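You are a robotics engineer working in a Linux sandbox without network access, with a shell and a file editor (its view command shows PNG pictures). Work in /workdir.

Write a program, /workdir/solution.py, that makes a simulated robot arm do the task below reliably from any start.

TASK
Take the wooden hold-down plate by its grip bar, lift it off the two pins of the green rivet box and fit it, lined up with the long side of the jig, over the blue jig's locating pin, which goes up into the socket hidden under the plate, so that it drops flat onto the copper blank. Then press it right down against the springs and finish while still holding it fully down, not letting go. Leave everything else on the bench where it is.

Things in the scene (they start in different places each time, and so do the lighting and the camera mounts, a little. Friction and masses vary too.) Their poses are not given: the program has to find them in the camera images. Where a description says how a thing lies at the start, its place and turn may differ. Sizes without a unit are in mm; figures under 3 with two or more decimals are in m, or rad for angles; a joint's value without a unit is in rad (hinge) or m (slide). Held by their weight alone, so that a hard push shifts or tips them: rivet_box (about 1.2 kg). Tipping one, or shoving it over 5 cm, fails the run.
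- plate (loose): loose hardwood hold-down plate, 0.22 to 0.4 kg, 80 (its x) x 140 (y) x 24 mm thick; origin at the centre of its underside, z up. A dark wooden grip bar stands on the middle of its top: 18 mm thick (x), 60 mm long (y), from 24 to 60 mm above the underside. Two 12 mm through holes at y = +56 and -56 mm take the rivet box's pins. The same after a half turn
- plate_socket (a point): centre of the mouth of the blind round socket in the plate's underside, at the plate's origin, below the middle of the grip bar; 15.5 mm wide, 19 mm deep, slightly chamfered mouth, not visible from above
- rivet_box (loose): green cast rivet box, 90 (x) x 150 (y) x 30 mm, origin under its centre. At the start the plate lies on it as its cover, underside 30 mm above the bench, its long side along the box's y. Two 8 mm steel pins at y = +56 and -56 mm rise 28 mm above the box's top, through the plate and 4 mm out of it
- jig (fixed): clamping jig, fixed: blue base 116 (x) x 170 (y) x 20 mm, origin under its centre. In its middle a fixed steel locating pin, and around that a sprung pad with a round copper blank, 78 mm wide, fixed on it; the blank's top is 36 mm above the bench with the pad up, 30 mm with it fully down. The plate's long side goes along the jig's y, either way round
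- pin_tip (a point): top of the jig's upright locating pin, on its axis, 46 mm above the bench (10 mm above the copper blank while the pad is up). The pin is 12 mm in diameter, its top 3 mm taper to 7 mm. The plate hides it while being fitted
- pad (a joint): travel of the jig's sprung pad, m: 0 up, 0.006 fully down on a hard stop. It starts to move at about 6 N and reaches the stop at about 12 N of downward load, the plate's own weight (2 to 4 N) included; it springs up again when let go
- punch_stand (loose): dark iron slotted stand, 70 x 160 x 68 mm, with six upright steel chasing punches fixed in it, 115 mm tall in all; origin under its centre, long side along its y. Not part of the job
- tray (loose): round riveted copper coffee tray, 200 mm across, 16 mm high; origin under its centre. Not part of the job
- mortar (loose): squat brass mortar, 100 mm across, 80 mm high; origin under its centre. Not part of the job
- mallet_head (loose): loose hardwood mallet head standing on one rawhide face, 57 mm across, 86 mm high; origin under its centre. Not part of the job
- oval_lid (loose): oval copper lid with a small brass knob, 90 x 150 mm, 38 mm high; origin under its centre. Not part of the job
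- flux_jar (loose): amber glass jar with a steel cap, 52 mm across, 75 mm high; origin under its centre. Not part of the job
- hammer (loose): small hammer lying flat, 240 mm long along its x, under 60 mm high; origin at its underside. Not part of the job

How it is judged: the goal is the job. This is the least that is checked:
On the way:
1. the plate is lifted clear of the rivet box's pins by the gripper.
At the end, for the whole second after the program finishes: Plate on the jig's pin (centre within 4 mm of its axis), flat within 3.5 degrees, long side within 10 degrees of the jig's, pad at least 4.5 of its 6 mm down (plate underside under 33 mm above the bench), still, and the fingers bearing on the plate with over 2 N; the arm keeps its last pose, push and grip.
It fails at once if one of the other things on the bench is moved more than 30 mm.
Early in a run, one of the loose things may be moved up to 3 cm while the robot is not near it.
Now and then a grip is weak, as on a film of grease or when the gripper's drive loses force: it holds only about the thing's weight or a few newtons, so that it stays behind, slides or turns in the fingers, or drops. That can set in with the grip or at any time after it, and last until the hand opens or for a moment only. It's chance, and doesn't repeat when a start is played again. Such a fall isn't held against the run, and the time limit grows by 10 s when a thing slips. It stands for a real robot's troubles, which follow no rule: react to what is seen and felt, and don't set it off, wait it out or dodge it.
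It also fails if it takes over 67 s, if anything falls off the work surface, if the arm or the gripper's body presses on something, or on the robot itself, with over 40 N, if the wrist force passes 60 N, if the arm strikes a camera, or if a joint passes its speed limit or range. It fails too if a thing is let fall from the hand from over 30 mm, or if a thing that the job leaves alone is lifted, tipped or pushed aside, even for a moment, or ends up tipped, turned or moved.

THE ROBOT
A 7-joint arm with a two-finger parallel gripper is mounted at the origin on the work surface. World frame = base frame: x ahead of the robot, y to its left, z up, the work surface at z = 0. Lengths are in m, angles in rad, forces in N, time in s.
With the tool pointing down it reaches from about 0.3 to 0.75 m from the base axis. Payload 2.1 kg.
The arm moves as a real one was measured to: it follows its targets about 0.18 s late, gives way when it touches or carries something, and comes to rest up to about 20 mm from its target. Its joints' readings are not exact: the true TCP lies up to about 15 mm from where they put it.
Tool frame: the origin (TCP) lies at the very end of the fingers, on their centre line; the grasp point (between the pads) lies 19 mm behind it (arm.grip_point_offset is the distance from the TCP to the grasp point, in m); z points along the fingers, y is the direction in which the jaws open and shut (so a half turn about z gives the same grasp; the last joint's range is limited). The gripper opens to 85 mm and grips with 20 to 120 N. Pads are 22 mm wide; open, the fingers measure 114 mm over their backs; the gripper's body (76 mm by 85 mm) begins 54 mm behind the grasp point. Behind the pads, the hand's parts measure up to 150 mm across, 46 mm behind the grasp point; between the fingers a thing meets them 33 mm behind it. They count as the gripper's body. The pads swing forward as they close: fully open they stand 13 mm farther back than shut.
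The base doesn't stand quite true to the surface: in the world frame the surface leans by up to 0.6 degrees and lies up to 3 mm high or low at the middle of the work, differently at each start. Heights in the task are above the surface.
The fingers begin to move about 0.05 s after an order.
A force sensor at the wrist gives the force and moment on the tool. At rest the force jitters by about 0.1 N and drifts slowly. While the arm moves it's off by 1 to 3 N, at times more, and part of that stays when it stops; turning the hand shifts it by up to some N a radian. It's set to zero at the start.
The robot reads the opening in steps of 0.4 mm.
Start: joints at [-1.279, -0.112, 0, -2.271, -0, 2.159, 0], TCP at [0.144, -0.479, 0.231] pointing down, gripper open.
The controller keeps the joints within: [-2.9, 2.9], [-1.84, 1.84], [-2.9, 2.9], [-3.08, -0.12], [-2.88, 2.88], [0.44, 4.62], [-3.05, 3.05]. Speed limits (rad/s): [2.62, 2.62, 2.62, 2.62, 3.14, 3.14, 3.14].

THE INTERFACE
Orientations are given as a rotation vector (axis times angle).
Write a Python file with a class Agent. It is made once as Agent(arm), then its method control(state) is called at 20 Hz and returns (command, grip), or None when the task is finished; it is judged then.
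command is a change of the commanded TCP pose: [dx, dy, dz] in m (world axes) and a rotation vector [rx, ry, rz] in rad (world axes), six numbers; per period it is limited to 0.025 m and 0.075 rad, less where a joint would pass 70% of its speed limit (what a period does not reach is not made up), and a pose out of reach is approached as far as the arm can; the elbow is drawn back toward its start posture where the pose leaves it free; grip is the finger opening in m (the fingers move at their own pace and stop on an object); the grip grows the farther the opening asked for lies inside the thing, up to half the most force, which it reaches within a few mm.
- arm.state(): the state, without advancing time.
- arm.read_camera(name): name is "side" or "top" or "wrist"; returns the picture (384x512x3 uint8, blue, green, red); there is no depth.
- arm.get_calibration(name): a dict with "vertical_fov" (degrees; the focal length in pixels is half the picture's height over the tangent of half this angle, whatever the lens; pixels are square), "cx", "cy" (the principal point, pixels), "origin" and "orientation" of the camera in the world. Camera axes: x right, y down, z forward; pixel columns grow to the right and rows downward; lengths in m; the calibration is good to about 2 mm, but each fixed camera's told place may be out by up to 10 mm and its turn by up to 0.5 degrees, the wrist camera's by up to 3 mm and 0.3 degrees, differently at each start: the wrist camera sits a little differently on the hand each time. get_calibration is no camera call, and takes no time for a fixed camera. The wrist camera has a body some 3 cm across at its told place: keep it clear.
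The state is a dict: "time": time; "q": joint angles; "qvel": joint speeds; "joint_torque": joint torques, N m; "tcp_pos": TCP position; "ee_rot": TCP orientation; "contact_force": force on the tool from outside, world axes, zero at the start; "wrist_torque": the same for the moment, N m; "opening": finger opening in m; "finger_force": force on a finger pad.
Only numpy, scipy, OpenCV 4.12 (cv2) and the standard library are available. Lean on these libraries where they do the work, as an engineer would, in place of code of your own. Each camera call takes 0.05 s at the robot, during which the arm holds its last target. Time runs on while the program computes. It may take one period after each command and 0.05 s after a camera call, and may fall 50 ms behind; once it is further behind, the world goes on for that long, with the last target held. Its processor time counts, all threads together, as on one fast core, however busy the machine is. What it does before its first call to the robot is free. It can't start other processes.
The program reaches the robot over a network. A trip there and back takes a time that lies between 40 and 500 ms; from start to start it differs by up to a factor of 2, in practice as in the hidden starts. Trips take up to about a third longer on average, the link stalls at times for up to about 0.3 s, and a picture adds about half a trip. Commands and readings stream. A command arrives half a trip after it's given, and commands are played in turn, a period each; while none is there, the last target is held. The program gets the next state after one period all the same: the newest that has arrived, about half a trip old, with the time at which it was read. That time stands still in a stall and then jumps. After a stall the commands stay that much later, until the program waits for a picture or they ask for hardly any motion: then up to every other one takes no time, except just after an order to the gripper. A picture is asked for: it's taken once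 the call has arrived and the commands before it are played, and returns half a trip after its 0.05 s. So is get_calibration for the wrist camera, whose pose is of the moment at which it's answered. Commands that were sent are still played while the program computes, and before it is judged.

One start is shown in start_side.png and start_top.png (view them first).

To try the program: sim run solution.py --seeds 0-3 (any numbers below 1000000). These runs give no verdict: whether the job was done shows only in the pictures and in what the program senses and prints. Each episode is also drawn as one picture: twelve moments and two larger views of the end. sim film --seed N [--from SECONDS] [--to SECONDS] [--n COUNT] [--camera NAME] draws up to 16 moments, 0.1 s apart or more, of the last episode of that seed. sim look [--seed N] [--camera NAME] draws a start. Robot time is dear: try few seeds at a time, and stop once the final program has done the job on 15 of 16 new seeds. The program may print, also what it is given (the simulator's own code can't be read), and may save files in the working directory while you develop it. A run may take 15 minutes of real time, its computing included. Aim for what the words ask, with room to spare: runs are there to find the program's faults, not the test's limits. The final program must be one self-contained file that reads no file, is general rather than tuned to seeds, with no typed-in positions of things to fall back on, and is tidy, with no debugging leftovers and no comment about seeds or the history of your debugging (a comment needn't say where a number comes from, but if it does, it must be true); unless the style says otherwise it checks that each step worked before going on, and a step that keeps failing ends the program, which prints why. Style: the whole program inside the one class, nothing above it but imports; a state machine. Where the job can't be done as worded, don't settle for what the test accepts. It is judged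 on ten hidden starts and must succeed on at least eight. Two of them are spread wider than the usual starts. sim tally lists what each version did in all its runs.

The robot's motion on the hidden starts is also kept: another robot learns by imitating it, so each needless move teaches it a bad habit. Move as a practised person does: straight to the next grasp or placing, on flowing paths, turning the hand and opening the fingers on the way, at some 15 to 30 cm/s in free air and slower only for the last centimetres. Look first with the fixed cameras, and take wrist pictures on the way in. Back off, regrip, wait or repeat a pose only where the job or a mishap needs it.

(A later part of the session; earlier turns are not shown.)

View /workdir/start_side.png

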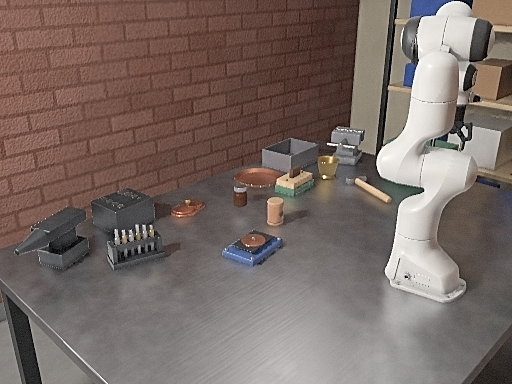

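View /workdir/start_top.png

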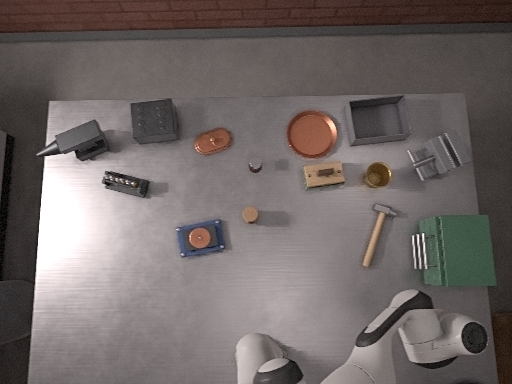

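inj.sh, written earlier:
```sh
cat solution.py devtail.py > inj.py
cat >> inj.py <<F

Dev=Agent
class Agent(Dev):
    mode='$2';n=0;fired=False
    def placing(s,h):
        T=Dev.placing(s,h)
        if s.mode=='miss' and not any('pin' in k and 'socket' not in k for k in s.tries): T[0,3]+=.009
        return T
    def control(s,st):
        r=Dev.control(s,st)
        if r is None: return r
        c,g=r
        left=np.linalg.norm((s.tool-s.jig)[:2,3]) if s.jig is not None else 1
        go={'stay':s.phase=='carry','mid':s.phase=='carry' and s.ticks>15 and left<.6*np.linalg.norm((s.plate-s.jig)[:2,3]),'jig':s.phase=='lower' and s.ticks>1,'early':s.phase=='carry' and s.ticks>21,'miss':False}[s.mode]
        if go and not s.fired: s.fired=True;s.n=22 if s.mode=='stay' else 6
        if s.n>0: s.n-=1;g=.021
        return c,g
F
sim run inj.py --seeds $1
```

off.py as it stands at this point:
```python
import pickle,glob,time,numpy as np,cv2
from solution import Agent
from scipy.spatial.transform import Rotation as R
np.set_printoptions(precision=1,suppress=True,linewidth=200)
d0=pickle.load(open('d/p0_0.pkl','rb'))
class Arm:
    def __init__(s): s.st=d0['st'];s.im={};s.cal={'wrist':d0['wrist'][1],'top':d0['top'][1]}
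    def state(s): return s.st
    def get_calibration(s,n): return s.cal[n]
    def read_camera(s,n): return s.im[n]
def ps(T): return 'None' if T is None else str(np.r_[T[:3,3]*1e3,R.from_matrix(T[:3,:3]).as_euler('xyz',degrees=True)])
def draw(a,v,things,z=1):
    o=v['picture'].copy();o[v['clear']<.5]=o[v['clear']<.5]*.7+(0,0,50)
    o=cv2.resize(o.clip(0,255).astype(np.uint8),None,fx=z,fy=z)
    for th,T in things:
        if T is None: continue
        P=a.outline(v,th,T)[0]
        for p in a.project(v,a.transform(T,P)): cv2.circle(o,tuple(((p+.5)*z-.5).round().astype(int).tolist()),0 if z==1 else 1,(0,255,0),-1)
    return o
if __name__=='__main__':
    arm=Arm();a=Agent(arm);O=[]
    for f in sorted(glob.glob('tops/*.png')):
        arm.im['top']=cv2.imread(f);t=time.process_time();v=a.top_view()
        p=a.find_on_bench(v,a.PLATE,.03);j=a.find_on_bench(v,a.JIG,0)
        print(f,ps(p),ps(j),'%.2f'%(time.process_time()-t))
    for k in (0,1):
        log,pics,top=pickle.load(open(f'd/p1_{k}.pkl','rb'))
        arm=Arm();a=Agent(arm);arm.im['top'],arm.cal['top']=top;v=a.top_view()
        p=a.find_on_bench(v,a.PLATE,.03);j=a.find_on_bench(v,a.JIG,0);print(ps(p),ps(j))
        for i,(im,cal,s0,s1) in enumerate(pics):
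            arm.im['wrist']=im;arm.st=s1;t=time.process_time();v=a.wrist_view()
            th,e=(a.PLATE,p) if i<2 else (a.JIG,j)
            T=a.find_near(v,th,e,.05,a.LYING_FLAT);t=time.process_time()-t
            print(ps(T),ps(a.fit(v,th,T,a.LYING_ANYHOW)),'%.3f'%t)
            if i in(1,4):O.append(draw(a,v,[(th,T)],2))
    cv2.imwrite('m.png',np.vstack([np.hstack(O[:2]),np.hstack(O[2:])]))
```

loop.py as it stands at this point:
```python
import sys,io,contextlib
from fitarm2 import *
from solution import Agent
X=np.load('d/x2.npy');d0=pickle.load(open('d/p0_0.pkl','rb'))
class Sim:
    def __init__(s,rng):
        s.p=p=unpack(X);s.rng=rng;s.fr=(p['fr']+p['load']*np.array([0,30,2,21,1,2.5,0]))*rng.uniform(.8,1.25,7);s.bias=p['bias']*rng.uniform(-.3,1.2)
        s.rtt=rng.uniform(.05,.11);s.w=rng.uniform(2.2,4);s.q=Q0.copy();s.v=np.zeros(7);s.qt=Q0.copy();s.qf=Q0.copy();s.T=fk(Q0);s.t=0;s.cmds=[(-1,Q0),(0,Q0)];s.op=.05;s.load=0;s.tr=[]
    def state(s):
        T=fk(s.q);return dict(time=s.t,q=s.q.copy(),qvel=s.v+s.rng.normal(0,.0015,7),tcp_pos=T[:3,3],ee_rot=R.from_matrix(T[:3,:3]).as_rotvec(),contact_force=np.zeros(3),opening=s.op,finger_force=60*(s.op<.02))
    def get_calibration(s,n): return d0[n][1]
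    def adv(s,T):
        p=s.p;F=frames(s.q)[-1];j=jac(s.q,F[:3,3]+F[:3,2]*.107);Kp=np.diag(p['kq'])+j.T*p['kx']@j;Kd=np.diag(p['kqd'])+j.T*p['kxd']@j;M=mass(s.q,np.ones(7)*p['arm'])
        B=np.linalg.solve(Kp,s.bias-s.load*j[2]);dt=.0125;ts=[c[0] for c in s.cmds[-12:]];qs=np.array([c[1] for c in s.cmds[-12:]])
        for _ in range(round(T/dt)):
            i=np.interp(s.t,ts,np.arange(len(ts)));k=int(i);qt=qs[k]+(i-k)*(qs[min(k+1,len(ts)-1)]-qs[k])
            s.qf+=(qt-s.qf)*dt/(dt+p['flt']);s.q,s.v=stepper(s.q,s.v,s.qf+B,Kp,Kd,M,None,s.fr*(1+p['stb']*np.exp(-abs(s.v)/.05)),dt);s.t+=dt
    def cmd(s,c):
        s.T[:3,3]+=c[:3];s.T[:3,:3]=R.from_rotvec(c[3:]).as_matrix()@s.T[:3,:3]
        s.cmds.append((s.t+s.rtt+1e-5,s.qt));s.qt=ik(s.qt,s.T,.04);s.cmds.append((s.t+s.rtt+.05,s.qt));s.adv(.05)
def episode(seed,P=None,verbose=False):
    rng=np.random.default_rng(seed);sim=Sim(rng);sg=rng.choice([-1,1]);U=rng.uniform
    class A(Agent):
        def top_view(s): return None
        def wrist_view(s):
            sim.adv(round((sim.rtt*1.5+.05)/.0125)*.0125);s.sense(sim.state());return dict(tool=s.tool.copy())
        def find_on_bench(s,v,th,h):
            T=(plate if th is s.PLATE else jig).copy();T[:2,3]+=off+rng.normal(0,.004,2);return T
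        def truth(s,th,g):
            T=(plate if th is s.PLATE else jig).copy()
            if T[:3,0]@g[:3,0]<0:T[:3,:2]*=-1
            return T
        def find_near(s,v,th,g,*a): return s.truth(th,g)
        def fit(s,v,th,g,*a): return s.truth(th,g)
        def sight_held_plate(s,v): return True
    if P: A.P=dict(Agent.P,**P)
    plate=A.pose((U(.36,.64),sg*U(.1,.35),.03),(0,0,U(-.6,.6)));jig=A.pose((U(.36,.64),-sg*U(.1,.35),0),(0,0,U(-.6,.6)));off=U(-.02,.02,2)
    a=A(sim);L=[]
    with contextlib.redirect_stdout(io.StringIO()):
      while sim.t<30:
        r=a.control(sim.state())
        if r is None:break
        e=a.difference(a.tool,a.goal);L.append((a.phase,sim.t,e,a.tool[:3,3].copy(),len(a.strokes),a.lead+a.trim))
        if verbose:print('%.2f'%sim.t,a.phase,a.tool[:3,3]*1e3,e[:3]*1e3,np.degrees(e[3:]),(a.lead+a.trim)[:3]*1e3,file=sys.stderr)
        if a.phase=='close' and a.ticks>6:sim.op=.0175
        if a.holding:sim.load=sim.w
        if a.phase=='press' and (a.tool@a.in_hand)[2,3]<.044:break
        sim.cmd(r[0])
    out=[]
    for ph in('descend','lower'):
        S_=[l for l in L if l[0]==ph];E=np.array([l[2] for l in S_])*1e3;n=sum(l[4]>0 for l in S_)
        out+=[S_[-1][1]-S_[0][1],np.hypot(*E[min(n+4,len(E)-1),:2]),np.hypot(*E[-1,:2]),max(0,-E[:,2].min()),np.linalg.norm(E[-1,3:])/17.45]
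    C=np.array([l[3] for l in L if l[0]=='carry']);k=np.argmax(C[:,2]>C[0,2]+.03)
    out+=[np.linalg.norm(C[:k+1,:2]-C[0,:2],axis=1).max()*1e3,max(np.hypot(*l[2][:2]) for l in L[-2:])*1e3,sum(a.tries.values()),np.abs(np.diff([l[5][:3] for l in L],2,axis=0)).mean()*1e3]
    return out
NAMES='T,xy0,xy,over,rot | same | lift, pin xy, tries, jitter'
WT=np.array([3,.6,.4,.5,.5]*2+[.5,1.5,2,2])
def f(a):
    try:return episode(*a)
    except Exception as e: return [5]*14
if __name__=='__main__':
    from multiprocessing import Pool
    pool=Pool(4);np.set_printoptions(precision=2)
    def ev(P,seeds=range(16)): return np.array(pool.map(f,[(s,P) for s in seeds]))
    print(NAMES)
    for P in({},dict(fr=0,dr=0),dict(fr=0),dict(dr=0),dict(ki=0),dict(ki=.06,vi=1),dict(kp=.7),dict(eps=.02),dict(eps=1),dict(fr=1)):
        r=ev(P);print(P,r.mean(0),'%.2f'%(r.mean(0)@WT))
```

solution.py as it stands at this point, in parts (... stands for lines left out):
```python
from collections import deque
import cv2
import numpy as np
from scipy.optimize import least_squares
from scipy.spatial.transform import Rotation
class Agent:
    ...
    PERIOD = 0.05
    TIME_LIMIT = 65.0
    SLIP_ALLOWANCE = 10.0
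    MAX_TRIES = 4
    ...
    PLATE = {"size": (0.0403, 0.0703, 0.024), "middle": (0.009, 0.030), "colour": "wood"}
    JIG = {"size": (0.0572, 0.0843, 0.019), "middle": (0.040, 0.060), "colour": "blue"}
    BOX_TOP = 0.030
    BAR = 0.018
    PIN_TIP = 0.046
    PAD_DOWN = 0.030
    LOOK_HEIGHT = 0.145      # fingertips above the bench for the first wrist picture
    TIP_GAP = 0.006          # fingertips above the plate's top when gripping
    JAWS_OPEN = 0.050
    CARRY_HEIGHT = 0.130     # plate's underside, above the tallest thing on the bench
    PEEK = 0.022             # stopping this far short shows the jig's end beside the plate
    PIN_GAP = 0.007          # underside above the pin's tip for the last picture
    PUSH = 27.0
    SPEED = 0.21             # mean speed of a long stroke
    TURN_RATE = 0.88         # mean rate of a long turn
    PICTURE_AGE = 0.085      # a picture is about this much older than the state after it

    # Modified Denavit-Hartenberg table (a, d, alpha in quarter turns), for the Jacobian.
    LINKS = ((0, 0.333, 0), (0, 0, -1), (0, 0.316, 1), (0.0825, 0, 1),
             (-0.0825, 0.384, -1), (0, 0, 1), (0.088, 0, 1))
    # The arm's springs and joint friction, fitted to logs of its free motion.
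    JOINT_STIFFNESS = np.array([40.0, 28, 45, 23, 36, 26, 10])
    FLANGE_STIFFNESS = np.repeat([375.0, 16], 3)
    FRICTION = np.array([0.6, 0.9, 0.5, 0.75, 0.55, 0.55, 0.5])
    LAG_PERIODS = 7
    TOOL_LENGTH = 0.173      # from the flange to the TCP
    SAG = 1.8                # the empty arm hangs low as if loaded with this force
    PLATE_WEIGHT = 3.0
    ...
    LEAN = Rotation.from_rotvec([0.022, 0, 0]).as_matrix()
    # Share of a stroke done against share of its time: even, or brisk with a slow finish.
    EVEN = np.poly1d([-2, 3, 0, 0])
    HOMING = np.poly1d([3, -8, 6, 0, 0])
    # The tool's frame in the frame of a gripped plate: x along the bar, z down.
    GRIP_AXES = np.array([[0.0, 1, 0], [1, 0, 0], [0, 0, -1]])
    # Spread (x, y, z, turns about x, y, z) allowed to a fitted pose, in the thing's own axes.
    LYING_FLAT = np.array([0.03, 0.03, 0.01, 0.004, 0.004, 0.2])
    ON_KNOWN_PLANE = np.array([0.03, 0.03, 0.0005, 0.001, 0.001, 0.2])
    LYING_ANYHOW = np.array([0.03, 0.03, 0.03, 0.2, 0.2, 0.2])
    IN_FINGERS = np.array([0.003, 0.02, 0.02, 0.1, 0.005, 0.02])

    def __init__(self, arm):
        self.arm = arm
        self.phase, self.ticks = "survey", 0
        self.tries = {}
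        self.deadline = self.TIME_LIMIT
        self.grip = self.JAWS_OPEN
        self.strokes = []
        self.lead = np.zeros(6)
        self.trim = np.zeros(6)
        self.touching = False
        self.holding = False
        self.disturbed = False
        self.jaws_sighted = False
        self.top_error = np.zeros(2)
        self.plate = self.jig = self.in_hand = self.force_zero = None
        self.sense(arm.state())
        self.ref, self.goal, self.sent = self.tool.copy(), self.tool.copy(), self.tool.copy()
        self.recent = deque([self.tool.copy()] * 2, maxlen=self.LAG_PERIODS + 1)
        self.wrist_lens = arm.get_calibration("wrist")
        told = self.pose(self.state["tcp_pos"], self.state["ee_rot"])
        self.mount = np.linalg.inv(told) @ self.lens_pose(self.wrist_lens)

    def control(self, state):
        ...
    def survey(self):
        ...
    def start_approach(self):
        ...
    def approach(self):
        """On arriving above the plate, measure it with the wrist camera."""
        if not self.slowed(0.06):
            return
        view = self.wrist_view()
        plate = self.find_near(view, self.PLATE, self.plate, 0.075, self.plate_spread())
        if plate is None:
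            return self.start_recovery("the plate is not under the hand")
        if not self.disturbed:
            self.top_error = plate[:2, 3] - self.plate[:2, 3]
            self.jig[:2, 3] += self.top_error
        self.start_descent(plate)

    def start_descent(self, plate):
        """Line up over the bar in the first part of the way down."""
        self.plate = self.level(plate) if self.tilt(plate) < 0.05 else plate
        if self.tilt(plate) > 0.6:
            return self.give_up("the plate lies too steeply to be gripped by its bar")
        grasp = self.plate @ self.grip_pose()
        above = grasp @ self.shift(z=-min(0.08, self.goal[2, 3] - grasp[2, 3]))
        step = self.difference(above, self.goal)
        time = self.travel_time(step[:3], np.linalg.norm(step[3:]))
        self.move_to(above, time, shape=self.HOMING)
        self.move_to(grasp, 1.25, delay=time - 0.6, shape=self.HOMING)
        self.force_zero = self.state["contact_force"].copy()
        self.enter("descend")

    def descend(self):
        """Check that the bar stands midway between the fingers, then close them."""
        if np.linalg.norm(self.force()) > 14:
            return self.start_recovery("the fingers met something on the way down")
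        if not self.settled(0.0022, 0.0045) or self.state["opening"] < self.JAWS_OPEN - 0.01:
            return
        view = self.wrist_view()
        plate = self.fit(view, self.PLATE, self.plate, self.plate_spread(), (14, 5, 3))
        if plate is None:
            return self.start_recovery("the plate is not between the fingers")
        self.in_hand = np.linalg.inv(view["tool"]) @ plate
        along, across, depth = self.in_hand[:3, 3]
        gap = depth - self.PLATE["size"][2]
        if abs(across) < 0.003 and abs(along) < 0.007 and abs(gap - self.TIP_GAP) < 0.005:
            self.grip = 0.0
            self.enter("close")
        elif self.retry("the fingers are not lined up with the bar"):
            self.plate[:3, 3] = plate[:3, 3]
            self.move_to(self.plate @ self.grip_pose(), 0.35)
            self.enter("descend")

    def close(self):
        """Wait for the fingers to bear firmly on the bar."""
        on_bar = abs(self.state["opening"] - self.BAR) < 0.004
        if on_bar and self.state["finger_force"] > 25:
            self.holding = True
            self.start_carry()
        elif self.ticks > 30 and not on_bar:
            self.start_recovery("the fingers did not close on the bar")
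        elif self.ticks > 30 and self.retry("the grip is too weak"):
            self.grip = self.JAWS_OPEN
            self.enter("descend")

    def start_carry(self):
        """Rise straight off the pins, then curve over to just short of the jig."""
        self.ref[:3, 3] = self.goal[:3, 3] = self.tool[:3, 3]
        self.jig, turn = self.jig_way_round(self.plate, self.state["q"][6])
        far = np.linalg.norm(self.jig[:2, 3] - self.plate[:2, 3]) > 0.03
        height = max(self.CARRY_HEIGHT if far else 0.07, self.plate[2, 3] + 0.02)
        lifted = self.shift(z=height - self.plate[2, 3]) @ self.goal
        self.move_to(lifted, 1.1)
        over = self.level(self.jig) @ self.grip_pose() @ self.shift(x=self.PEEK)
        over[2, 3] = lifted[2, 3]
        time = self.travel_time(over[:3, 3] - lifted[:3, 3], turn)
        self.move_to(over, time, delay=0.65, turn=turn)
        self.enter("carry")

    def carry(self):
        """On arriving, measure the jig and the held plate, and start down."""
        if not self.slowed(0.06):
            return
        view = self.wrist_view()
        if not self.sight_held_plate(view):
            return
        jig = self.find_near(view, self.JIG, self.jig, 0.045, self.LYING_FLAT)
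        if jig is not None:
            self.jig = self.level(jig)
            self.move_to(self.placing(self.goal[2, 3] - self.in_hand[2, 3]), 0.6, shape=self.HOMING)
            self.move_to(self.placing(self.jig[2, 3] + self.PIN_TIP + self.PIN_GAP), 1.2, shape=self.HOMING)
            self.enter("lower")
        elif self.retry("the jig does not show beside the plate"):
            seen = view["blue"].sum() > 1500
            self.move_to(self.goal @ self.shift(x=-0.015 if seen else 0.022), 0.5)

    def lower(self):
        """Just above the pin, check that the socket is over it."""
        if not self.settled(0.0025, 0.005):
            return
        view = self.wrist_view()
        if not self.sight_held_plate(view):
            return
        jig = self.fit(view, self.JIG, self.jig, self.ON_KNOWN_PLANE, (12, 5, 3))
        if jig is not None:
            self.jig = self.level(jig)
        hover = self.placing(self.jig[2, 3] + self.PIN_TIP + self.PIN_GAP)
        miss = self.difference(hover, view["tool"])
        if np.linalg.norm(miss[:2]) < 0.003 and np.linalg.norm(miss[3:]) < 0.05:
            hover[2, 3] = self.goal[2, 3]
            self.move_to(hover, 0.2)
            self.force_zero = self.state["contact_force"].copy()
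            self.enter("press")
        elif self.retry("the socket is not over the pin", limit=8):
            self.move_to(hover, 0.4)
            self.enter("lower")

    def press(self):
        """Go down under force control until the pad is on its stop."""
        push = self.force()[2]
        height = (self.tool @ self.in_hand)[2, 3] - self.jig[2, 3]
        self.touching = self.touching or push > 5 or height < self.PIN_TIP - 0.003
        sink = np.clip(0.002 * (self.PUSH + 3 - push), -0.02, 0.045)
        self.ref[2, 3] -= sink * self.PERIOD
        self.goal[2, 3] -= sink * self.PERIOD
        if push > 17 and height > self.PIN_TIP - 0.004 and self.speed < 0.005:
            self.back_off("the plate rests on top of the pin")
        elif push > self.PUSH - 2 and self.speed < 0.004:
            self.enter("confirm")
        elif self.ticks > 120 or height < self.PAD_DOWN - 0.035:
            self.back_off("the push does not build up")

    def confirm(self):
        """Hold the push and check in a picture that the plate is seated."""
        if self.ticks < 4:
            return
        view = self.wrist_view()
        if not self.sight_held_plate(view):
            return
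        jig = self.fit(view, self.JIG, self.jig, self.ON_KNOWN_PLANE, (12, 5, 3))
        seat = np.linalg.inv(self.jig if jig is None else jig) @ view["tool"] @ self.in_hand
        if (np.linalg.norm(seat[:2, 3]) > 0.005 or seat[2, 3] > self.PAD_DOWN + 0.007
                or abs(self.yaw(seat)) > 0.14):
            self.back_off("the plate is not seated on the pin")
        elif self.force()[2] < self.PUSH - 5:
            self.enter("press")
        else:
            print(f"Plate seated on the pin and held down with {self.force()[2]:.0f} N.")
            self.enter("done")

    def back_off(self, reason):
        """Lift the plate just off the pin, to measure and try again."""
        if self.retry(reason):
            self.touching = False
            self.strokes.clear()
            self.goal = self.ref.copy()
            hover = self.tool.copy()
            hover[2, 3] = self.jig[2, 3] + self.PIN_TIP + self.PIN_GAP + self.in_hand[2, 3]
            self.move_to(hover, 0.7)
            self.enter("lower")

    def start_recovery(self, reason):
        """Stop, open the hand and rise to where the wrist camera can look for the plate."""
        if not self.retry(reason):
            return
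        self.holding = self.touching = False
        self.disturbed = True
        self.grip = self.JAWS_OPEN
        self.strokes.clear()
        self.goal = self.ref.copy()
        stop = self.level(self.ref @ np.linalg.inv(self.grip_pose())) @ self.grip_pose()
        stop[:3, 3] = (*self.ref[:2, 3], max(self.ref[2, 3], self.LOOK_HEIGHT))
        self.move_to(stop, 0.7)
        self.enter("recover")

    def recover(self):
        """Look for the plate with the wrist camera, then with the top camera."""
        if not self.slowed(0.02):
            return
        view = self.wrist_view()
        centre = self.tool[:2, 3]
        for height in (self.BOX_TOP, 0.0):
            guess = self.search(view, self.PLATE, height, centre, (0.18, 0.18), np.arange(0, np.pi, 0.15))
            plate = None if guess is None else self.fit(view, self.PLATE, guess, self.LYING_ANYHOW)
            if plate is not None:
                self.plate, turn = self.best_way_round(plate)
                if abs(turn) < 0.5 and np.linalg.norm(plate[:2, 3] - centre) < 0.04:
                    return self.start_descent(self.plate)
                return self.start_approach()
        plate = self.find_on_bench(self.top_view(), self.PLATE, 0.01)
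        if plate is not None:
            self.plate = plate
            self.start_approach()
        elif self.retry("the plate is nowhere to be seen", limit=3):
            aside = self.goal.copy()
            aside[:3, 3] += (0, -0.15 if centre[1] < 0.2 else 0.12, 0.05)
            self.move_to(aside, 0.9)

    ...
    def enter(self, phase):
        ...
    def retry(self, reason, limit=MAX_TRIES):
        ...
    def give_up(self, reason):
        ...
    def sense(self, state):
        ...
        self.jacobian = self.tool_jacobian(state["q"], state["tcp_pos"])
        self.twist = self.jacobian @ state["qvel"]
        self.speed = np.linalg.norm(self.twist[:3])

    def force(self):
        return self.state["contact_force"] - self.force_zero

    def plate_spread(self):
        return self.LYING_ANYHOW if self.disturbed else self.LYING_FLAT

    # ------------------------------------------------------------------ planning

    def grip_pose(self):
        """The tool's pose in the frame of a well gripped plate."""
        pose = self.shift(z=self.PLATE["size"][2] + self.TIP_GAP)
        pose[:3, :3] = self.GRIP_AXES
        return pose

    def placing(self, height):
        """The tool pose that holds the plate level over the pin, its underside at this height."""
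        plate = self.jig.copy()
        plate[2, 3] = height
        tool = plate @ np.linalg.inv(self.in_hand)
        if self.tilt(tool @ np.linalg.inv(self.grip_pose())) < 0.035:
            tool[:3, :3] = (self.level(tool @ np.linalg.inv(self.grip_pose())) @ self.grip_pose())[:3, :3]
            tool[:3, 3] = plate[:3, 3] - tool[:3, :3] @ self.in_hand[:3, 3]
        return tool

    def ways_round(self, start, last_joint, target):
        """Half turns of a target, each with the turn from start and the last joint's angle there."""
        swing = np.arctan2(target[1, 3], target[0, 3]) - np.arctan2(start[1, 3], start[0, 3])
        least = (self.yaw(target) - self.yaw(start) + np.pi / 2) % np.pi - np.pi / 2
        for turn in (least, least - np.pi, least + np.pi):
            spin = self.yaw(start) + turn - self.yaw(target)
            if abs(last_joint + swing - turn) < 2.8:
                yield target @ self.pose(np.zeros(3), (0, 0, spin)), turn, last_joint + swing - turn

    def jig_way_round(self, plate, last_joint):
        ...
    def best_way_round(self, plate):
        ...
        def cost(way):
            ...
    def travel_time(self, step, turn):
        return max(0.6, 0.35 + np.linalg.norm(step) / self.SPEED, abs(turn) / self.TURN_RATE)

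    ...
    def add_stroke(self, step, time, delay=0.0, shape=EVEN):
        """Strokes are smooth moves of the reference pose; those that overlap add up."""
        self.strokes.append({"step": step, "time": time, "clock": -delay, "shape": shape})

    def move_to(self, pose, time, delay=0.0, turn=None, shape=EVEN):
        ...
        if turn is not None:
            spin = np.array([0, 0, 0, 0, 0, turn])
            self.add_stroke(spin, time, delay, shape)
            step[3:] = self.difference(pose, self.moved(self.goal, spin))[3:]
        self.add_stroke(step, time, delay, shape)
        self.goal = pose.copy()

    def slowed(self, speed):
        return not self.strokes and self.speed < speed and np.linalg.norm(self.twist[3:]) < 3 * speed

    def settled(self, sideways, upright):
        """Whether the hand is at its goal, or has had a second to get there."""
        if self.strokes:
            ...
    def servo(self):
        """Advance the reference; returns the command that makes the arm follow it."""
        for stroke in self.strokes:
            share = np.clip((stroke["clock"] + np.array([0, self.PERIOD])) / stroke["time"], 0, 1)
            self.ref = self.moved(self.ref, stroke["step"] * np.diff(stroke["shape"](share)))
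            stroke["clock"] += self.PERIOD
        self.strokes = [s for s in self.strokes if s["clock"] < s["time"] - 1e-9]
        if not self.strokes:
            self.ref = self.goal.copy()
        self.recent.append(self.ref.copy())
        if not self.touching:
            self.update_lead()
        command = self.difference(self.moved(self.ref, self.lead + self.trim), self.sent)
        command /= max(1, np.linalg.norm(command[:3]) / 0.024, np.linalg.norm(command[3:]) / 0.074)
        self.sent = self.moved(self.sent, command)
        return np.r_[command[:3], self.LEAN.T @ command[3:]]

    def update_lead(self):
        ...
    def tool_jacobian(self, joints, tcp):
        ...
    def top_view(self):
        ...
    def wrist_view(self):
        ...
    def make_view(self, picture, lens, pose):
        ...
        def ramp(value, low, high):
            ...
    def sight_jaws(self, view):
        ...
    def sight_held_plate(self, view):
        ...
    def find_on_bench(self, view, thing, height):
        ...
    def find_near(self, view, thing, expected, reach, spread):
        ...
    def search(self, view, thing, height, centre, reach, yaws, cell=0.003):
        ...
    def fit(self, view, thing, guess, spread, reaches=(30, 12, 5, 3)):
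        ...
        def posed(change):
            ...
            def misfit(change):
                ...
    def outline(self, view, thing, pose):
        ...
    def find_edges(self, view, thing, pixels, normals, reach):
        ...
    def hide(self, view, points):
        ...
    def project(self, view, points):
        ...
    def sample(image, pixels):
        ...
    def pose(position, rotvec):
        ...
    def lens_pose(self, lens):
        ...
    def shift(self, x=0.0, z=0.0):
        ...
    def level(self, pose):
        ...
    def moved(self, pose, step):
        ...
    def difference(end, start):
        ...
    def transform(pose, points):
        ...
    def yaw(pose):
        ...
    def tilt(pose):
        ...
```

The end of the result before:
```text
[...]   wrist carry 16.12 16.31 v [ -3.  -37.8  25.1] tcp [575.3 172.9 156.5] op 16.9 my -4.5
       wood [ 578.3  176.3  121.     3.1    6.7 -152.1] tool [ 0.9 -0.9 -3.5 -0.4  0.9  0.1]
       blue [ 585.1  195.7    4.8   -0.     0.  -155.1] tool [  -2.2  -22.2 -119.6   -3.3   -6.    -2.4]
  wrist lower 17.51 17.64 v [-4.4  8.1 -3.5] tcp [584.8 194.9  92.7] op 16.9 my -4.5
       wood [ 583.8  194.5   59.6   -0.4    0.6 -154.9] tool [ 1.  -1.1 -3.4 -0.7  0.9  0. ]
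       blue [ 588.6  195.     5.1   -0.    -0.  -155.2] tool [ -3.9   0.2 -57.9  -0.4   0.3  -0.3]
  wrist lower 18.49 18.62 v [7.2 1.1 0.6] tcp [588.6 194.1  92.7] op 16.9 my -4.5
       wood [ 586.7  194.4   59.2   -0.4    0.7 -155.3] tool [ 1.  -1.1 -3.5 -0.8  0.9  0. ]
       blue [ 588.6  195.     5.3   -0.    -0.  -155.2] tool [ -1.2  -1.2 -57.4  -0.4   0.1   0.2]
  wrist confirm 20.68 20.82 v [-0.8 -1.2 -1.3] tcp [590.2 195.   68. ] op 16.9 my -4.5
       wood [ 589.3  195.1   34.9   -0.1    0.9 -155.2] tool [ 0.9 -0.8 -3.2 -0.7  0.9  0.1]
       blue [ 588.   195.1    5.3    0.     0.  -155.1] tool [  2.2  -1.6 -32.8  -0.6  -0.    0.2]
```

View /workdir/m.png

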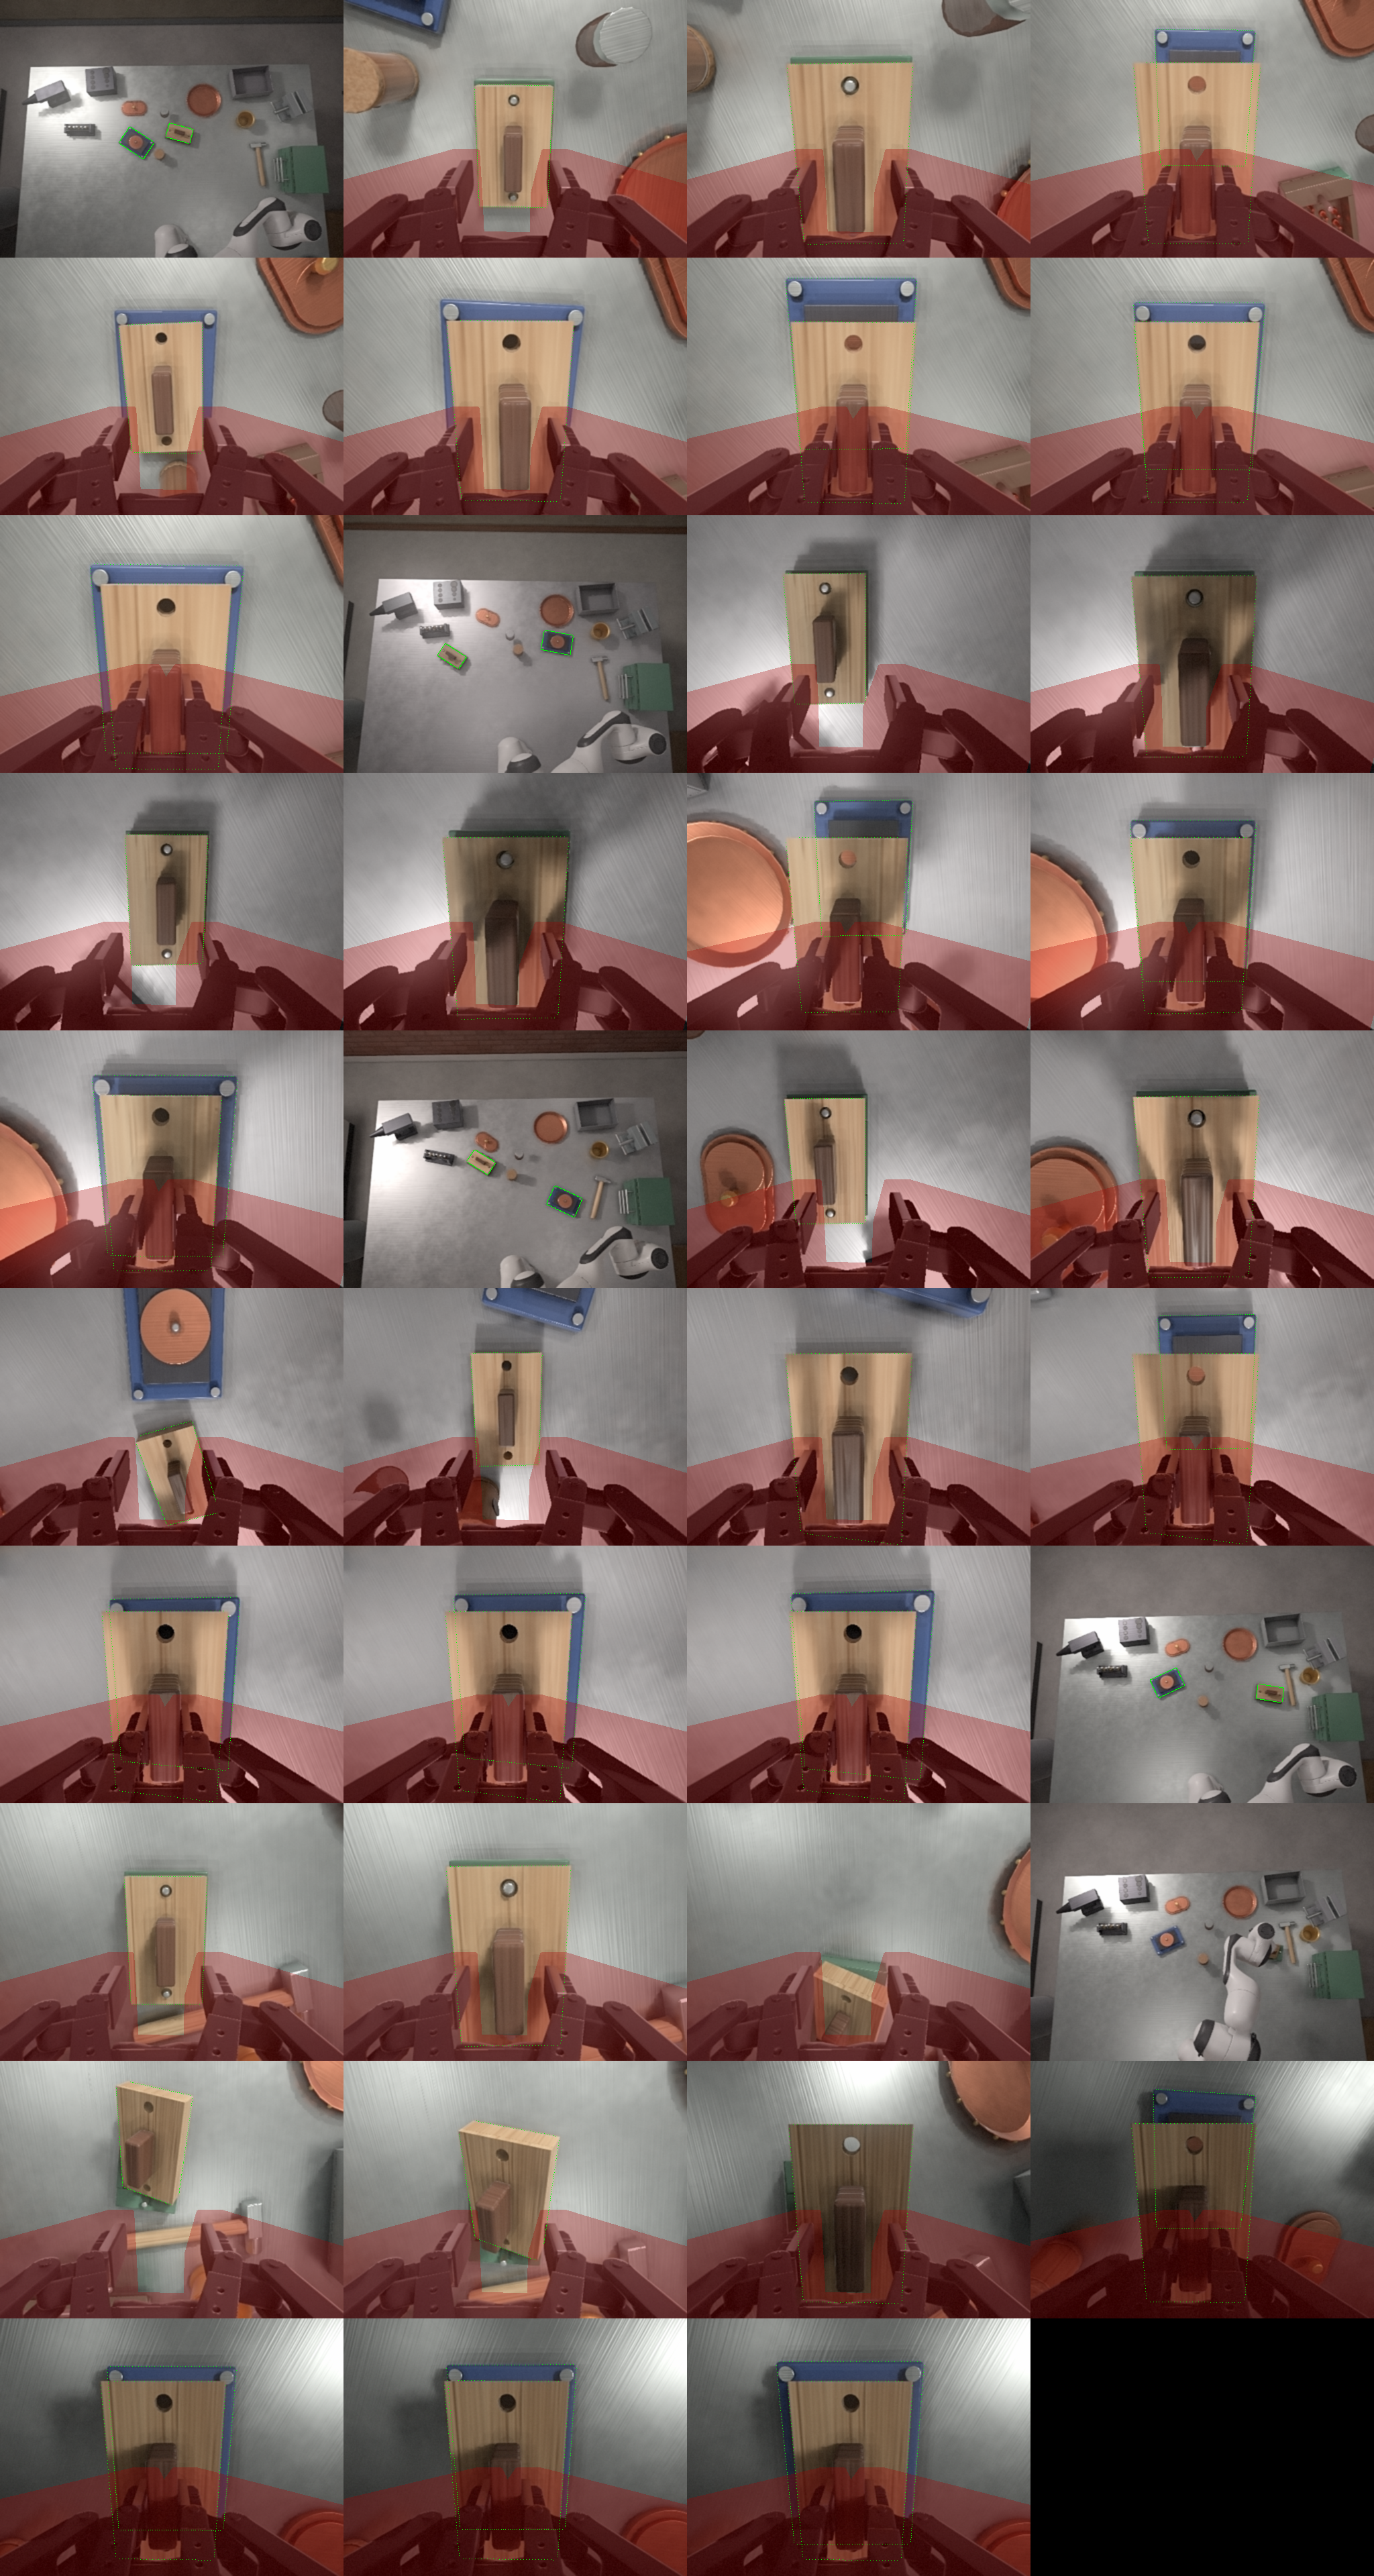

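```bash
cd /workdir; python3 - <<'E'
s=open('solution.py').read()
def rep(a,b,n=1):
    global s
    assert s.count(a)==n,(a,s.count(a))
    s=s.replace(a,b)
rep("self.plate, self.plate_spread(), (14, 5, 3))","self.plate, self.KNOWN_TILT, (14, 5, 3))")
rep("self.plate, 0.075, self.plate_spread())","self.plate, 0.075, spread)")
rep("""        view = self.wrist_view()
        plate = self.find_near""","""        view = self.wrist_view()
        spread = self.ANY_TILT if self.disturbed else self.KNOWN_TILT
        plate = self.find_near""")
rep("""
    def plate_spread(self):
        return self.LYING_ANYHOW if self.disturbed else self.LYING_FLAT
""","")
s=s.replace("LYING_FLAT","KNOWN_TILT").replace("LYING_ANYHOW","ANY_TILT").replace("ON_KNOWN_PLANE","KNOWN_PLANE")
rep("""            self.holding = True
            self.start_carry()""","""            self.holding = True
            self.in_hand = self.squared_up(self.in_hand)
            self.start_carry()""")
rep('''    def placing(self, height):
        """The tool pose that holds the plate level over the pin, its underside at this height."""
        plate = self.jig.copy()
        plate[2, 3] = height
        tool = plate @ np.linalg.inv(self.in_hand)
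        if self.tilt(tool @ np.linalg.inv(self.grip_pose())) < 0.035:
            tool[:3, :3] = (self.level(tool @ np.linalg.inv(self.grip_pose())) @ self.grip_pose())[:3, :3]
            tool[:3, 3] = plate[:3, 3] - tool[:3, :3] @ self.in_hand[:3, 3]
        return tool
''','''    def squared_up(self, in_hand):
        """A plate's pose in the hand as the flat pads leave it: centred, free only to swing."""
        swing = np.arctan2(in_hand[0, 2], -in_hand[2, 2])
        pose = self.pose(in_hand[:3, 3] * (1, 0, 1), (0, -swing, 0))
        pose[:3, :3] = pose[:3, :3] @ self.GRIP_AXES
        return pose

    def upright(self, tool):
        """A tool pose turned to point straight down."""
        pose = self.level(tool @ np.linalg.inv(self.grip_pose())) @ self.grip_pose()
        pose[:3, 3] = tool[:3, 3]
        return pose

    def placing(self):
        """The tool pose that holds the plate level, its socket just above the pin."""
        plate = self.shift(z=self.PIN_TIP + self.PIN_GAP) @ self.jig
        tool = plate @ np.linalg.inv(self.in_hand)
        if -tool[2, 2] > np.cos(0.03):
            tool = self.upright(tool)
            tool[:3, 3] = plate[:3, 3] - tool[:3, :3] @ self.in_hand[:3, 3]
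        return tool
''')
rep("""        grasp = self.plate @ self.grip_pose()
        above = grasp @ self.shift(z=-min(0.08, self.goal[2, 3] - grasp[2, 3]))
        step = self.difference(above, self.goal)
        time = self.travel_time(step[:3], np.linalg.norm(step[3:]))
        self.move_to(above, time, shape=self.HOMING)
        self.move_to(grasp, 1.25, delay=time - 0.6, shape=self.HOMING)
""","""        self.come_down_to(self.plate @ self.grip_pose())
""")
rep('''"""Line up over the bar in the first part of the way down."""''','''"""Bring the open fingers down on both sides of the bar."""''')
rep('''    def slowed(self''','''    def come_down_to(self, pose):
        """Come down along the fingers to a pose, lining up with it in the first part of the way."""
        above = pose @ self.shift(z=pose[2, 3] - self.goal[2, 3])
        step = self.difference(above, self.goal)
        time = self.travel_time(step[:3], 1.5 * np.linalg.norm(step[3:]))
        self.move_to(above, time, shape=self.HOMING)
        self.move_to(pose, 1.2, delay=time - self.SHORT_STROKE, shape=self.HOMING)

    def halt(self):
        self.strokes.clear()
        self.goal = self.ref.copy()
        self.touching = False

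    def slowed(self''')
rep("max(0.6, 0.35 +","max(self.SHORT_STROKE, 0.35 +")
rep("    PICTURE_AGE =","    SHORT_STROKE = 0.6       # duration of a small move\n    PICTURE_AGE =")
rep("""            self.move_to(self.placing(self.goal[2, 3] - self.in_hand[2, 3]), 0.6, shape=self.HOMING)
            self.move_to(self.placing(self.jig[2, 3] + self.PIN_TIP + self.PIN_GAP), 1.2, shape=self.HOMING)
""","""            self.come_down_to(self.placing())
""")
rep("self.placing(self.jig[2, 3] + self.PIN_TIP + self.PIN_GAP)","self.placing()")
rep("self.jig, 0.045,","self.jig, 0.055,")
rep("""            seen = view["blue"].sum() > 1500
            self.move_to(self.goal @ self.shift(x=-0.015 if seen else 0.022), 0.5)""","""            runs_out_of_picture = view["blue"][:10].sum() > 200
            self.move_to(self.goal @ self.shift(x=-0.025 if runs_out_of_picture else 0.025), self.SHORT_STROKE)""")
rep("""        self.ref[2, 3] -= sink * self.PERIOD
""","")
rep("self.ref[:3, 3] = self.goal[:3, 3] = self.tool[:3, 3]","self.goal[:3, 3] = self.tool[:3, 3]")
rep("""seat[2, 3] > self.PAD_DOWN + 0.007
                or abs(self.yaw(seat)) > 0.14):""","""seat[2, 3] > self.PAD_DOWN + 0.003
                or self.tilt(seat) > 0.05 or abs(self.yaw(seat)) > 0.1):""")
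rep("> 0.005 or seat","> 0.004 or seat")
rep("""            self.touching = False
            self.strokes.clear()
            self.goal = self.ref.copy()
            hover = self.tool.copy()
            hover[2, 3] = self.jig[2, 3] + self.PIN_TIP + self.PIN_GAP + self.in_hand[2, 3]
""","""            self.halt()
            hover = self.tool.copy()
            hover[2, 3] = self.placing()[2, 3]
""")
rep("""        self.holding = self.touching = False
""","""        self.holding = False
""")
rep("""        self.strokes.clear()
        self.goal = self.ref.copy()
        stop = self.level(self.ref @ np.linalg.inv(self.grip_pose())) @ self.grip_pose()
        stop[:3, 3] = (*self.ref[:2, 3], max(self.ref[2, 3], self.LOOK_HEIGHT))
        self.move_to(stop, 0.7)
""","""        self.halt()
        stop = self.upright(self.tool)
        stop[2, 3] = max(self.ref[2, 3], self.LOOK_HEIGHT)
        self.move_to(stop, 0.8)
""")
rep('"""Stop, open the hand and rise to where the wrist camera can look for the plate."""','"""Open the hand and stop above the place of the mishap, to look for the plate."""')
rep("""            aside = self.goal.copy()
            aside[:3, 3] += (0, -0.15 if centre[1] < 0.2 else 0.12, 0.05)
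            self.move_to(aside, 0.9)
""","""            self.move_to(self.goal @ self.shift(x=0.03, z=-0.06), self.SHORT_STROKE)
""")
rep("""        for stroke in self.strokes:
            share = np.clip((stroke["clock"] + np.array([0, self.PERIOD])) / stroke["time"], 0, 1)
            self.ref = self.moved(self.ref, stroke["step"] * np.diff(stroke["shape"](share)))
            stroke["clock"] += self.PERIOD
        self.strokes = [s for s in self.strokes if s["clock"] < s["time"] - 1e-9]
        if not self.strokes:
            self.ref = self.goal.copy()
""","""        self.ref = self.goal.copy()
        for stroke in reversed(self.strokes):
            stroke["clock"] += self.PERIOD
            done = stroke["shape"](np.clip(stroke["clock"] / stroke["time"], 0, 1))
            self.ref = self.moved(self.ref, (done - 1) * stroke["step"])
        self.strokes = [s for s in self.strokes if s["clock"] < s["time"] - 1e-9]
""")
rep('"""Strokes are smooth moves of the reference pose; those that overlap add up."""','"""Strokes lead the reference pose smoothly to the goal; those that overlap add up."""')
rep("abs(last_joint + swing - turn) < 2.8","abs(last_joint + swing - turn) < 2.65")
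open('solution.py','w').write(s)
E
sed -i 's/def placing(s,h)/def placing(s)/; s/Dev.placing(s,h)/Dev.placing(s)/' inj.sh; sed -i 's/LYING_FLAT/KNOWN_TILT/g; s/LYING_ANYHOW/ANY_TILT/g' off.py
export OMP_NUM_THREADS=1 OPENBLAS_NUM_THREADS=1
sed -e 's/U(-.6,.6)/U(-1.57,1.57)/g; s/U(.36,.64)/U(.3,.64)/g; s/U(.1,.35)/U(.08,.42)/g' -e 's/        sim.cmd(r\[0\])/        qq=sim.qt.copy();sim.cmd(r[0]);sim.tr.append(np.r_[abs(sim.qt[6]),-sim.qt[3],(abs(sim.qt-qq)*20\/[2.62,2.62,2.62,2.62,3.14,3.14,3.14]).max(),np.linalg.norm(r[0][3:])*20,np.linalg.norm(r[0][:3])*20,sim.t])/; s/    return out$/    return out+list(np.max(sim.tr,0))/' loop.py > loopw.py
python3 -c "
from loopw import *
from multiprocessing import Pool
np.set_printoptions(precision=2)
print(NAMES,'q7 -q4 jspeed w v t');r=np.array(Pool(4).map(episode,range(100)));print(r.mean(0),r.max(0),sep='\n')
a=Agent(Sim(np.random.default_rng(0)));T=a.pose((.002,.001,.03),(0,.2,0));T[:3,:3]=T[:3,:3]@a.GRIP_AXES;print(T-a.squared_up(T))"
(for s in $(seq 200 259); do p=$(sim look --seed $s --camera top | awk '{print $2}'); mv $p tops/t$s.png; done)
cat > stress.py <<'E'
from off import *
rng=np.random.default_rng(0);arm=Arm();a=Agent(arm);bad=0;n=0;Y=[]
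for f in sorted(glob.glob('tops/*.png')):
    im=cv2.imread(f);ref=None
    for k in range(5):
        x=im/255.
        if k:
            sat=rng.uniform(.75,1.25);g=x.mean(2,keepdims=True);c=rng.uniform(.93,1.07,3);e=np.exp(rng.uniform(-.6,.35));x=(g+(x-g)*sat)*c*e+rng.normal(0,.008,x.shape)
        arm.im['top']=(x.clip(0,1)*255).astype(np.uint8);v=a.top_view();r=[a.find_on_bench(v,a.PLATE,.03),a.find_on_bench(v,a.JIG,0)]
        if k==0: ref=r;Y.append([[*T[:2,3],(a.yaw(T)+np.pi/2)%np.pi-np.pi/2] for T in r])
        for i in(0,1):
            n+=1
            if r[i] is None or np.linalg.norm((r[i]-ref[i])[:3,3])>.005: bad+=1;print(f,k,i,ps(r[i]),'%.2f %.2f'%(sat,e),c*100)
np.set_printoptions(precision=2);print(bad,n,np.min(Y,0),np.max(Y,0))
E
python3 stress.py
```

```text
T,xy0,xy,over,rot | same | lift, pin xy, tries, jitter q7 -q4 jspeed w v t
[ 1.32  1.32  1.23  0.01  0.42  1.32  1.46  1.4   0.06  0.44  2.35  1.56  0.    0.16  1.38  2.64  0.28  0.78  0.29 11.53]
[ 2.05  3.7   2.58  1.15  1.04  2.    3.76  2.79  1.57  0.83  3.74  4.15  0.    0.2   2.79  3.    0.5   1.33  0.32 14.3 ]
[[0. 0. 0. 0.]
 [0. 0. 0. 0.]
 [0. 0. 0. 0.]
 [0. 0. 0. 0.]]
tops/t103.png 4 0 None 0.92 1.32 [103.   93.3 104.6]
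tops/t108.png 1 0 None 0.96 0.97 [101.   93.9 105.2]
tops/t111.png 2 0 None 1.16 0.73 [ 98.2  93.8 106.3]
tops/t111.png 4 0 None 1.22 0.72 [ 98.2  93.9 106.9]
tops/t114.png 1 0 None 0.76 1.34 [106.4  96.5  93.1]
tops/t114.png 1 1 None 0.76 1.34 [106.4  96.5  93.1]
tops/t115.png 1 0 None 0.97 1.06 [105.2  94.8  93.9]
tops/t115.png 2 1 None 0.82 0.76 [104.8  95.1  99.8]
tops/t118.png 2 0 None 1.23 1.40 [105.7  94.8 102.3]
tops/t121.png 4 0 None 0.94 0.79 [106.5  96.6 106.7]
tops/t121.png 4 1 None 0.94 0.79 [106.5  96.6 106.7]
tops/t122.png 3 0 None 1.20 0.69 [102.5  95.8 103.6]
tops/t123.png 4 0 None 0.98 1.10 [ 95.2  95.  104.3]
tops/t125.png 3 0 None 1.20 1.41 [106.9  94.8 106.9]
tops/t130.png 1 1 None 0.76 0.56 [104.2 101.2  93.1]
tops/t130.png 2 1 None 0.77 1.30 [104.2  98.4  96.2]
tops/t135.png 3 0 None 1.13 1.14 [103.5  93.6 105.2]
tops/t138.png 1 1 None 0.91 0.55 [101.3  98.3  93.4]
tops/t201.png 1 1 None 0.84 0.83 [103.   97.5  93.7]
tops/t203.png 4 0 None 0.83 0.71 [106.6 100.6  95. ]
tops/t205.png 3 0 [561.7 292.5  30.    0.   -0.  159.2] 1.24 1.23 [103.9  95.9 102.6]
tops/t206.png 3 0 None 1.21 1.25 [ 97.9  97.4 106.8]
tops/t208.png 3 1 None 0.96 0.80 [ 93.4 104.1 104.9]
tops/t209.png 1 0 None 0.99 0.65 [102.8  94.2 101.4]
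tops/t209.png 2 0 None 1.21 0.63 [104.4  94.6 106.5]
tops/t212.png 3 0 None 1.02 0.70 [106.1 104.   93. ]
tops/t212.png 4 0 None 1.15 1.18 [104.6  93.9 100.6]
tops/t216.png 3 0 None 1.19 1.38 [103.7  93.7 102.6]
tops/t217.png 3 0 None 0.89 1.03 [104.2  94.  104.4]
tops/t223.png 1 0 None 0.81 1.02 [107.   94.1  96.2]
tops/t226.png 3 1 None 0.96 0.63 [ 93.7 105.4 106.5]
tops/t243.png 2 1 None 0.95 0.86 [ 95.7  94.1 103.9]
tops/t255.png 1 0 None 1.02 0.70 [ 99.8  93.3 106.3]
tops/t255.png 1 1 None 1.02 0.70 [ 99.8  93.3 106.3]
34 1000 [[ 0.35 -0.36 -0.61]
 [ 0.36 -0.36 -0.64]] [[0.65 0.37 0.59]
 [0.67 0.36 0.56]]
```

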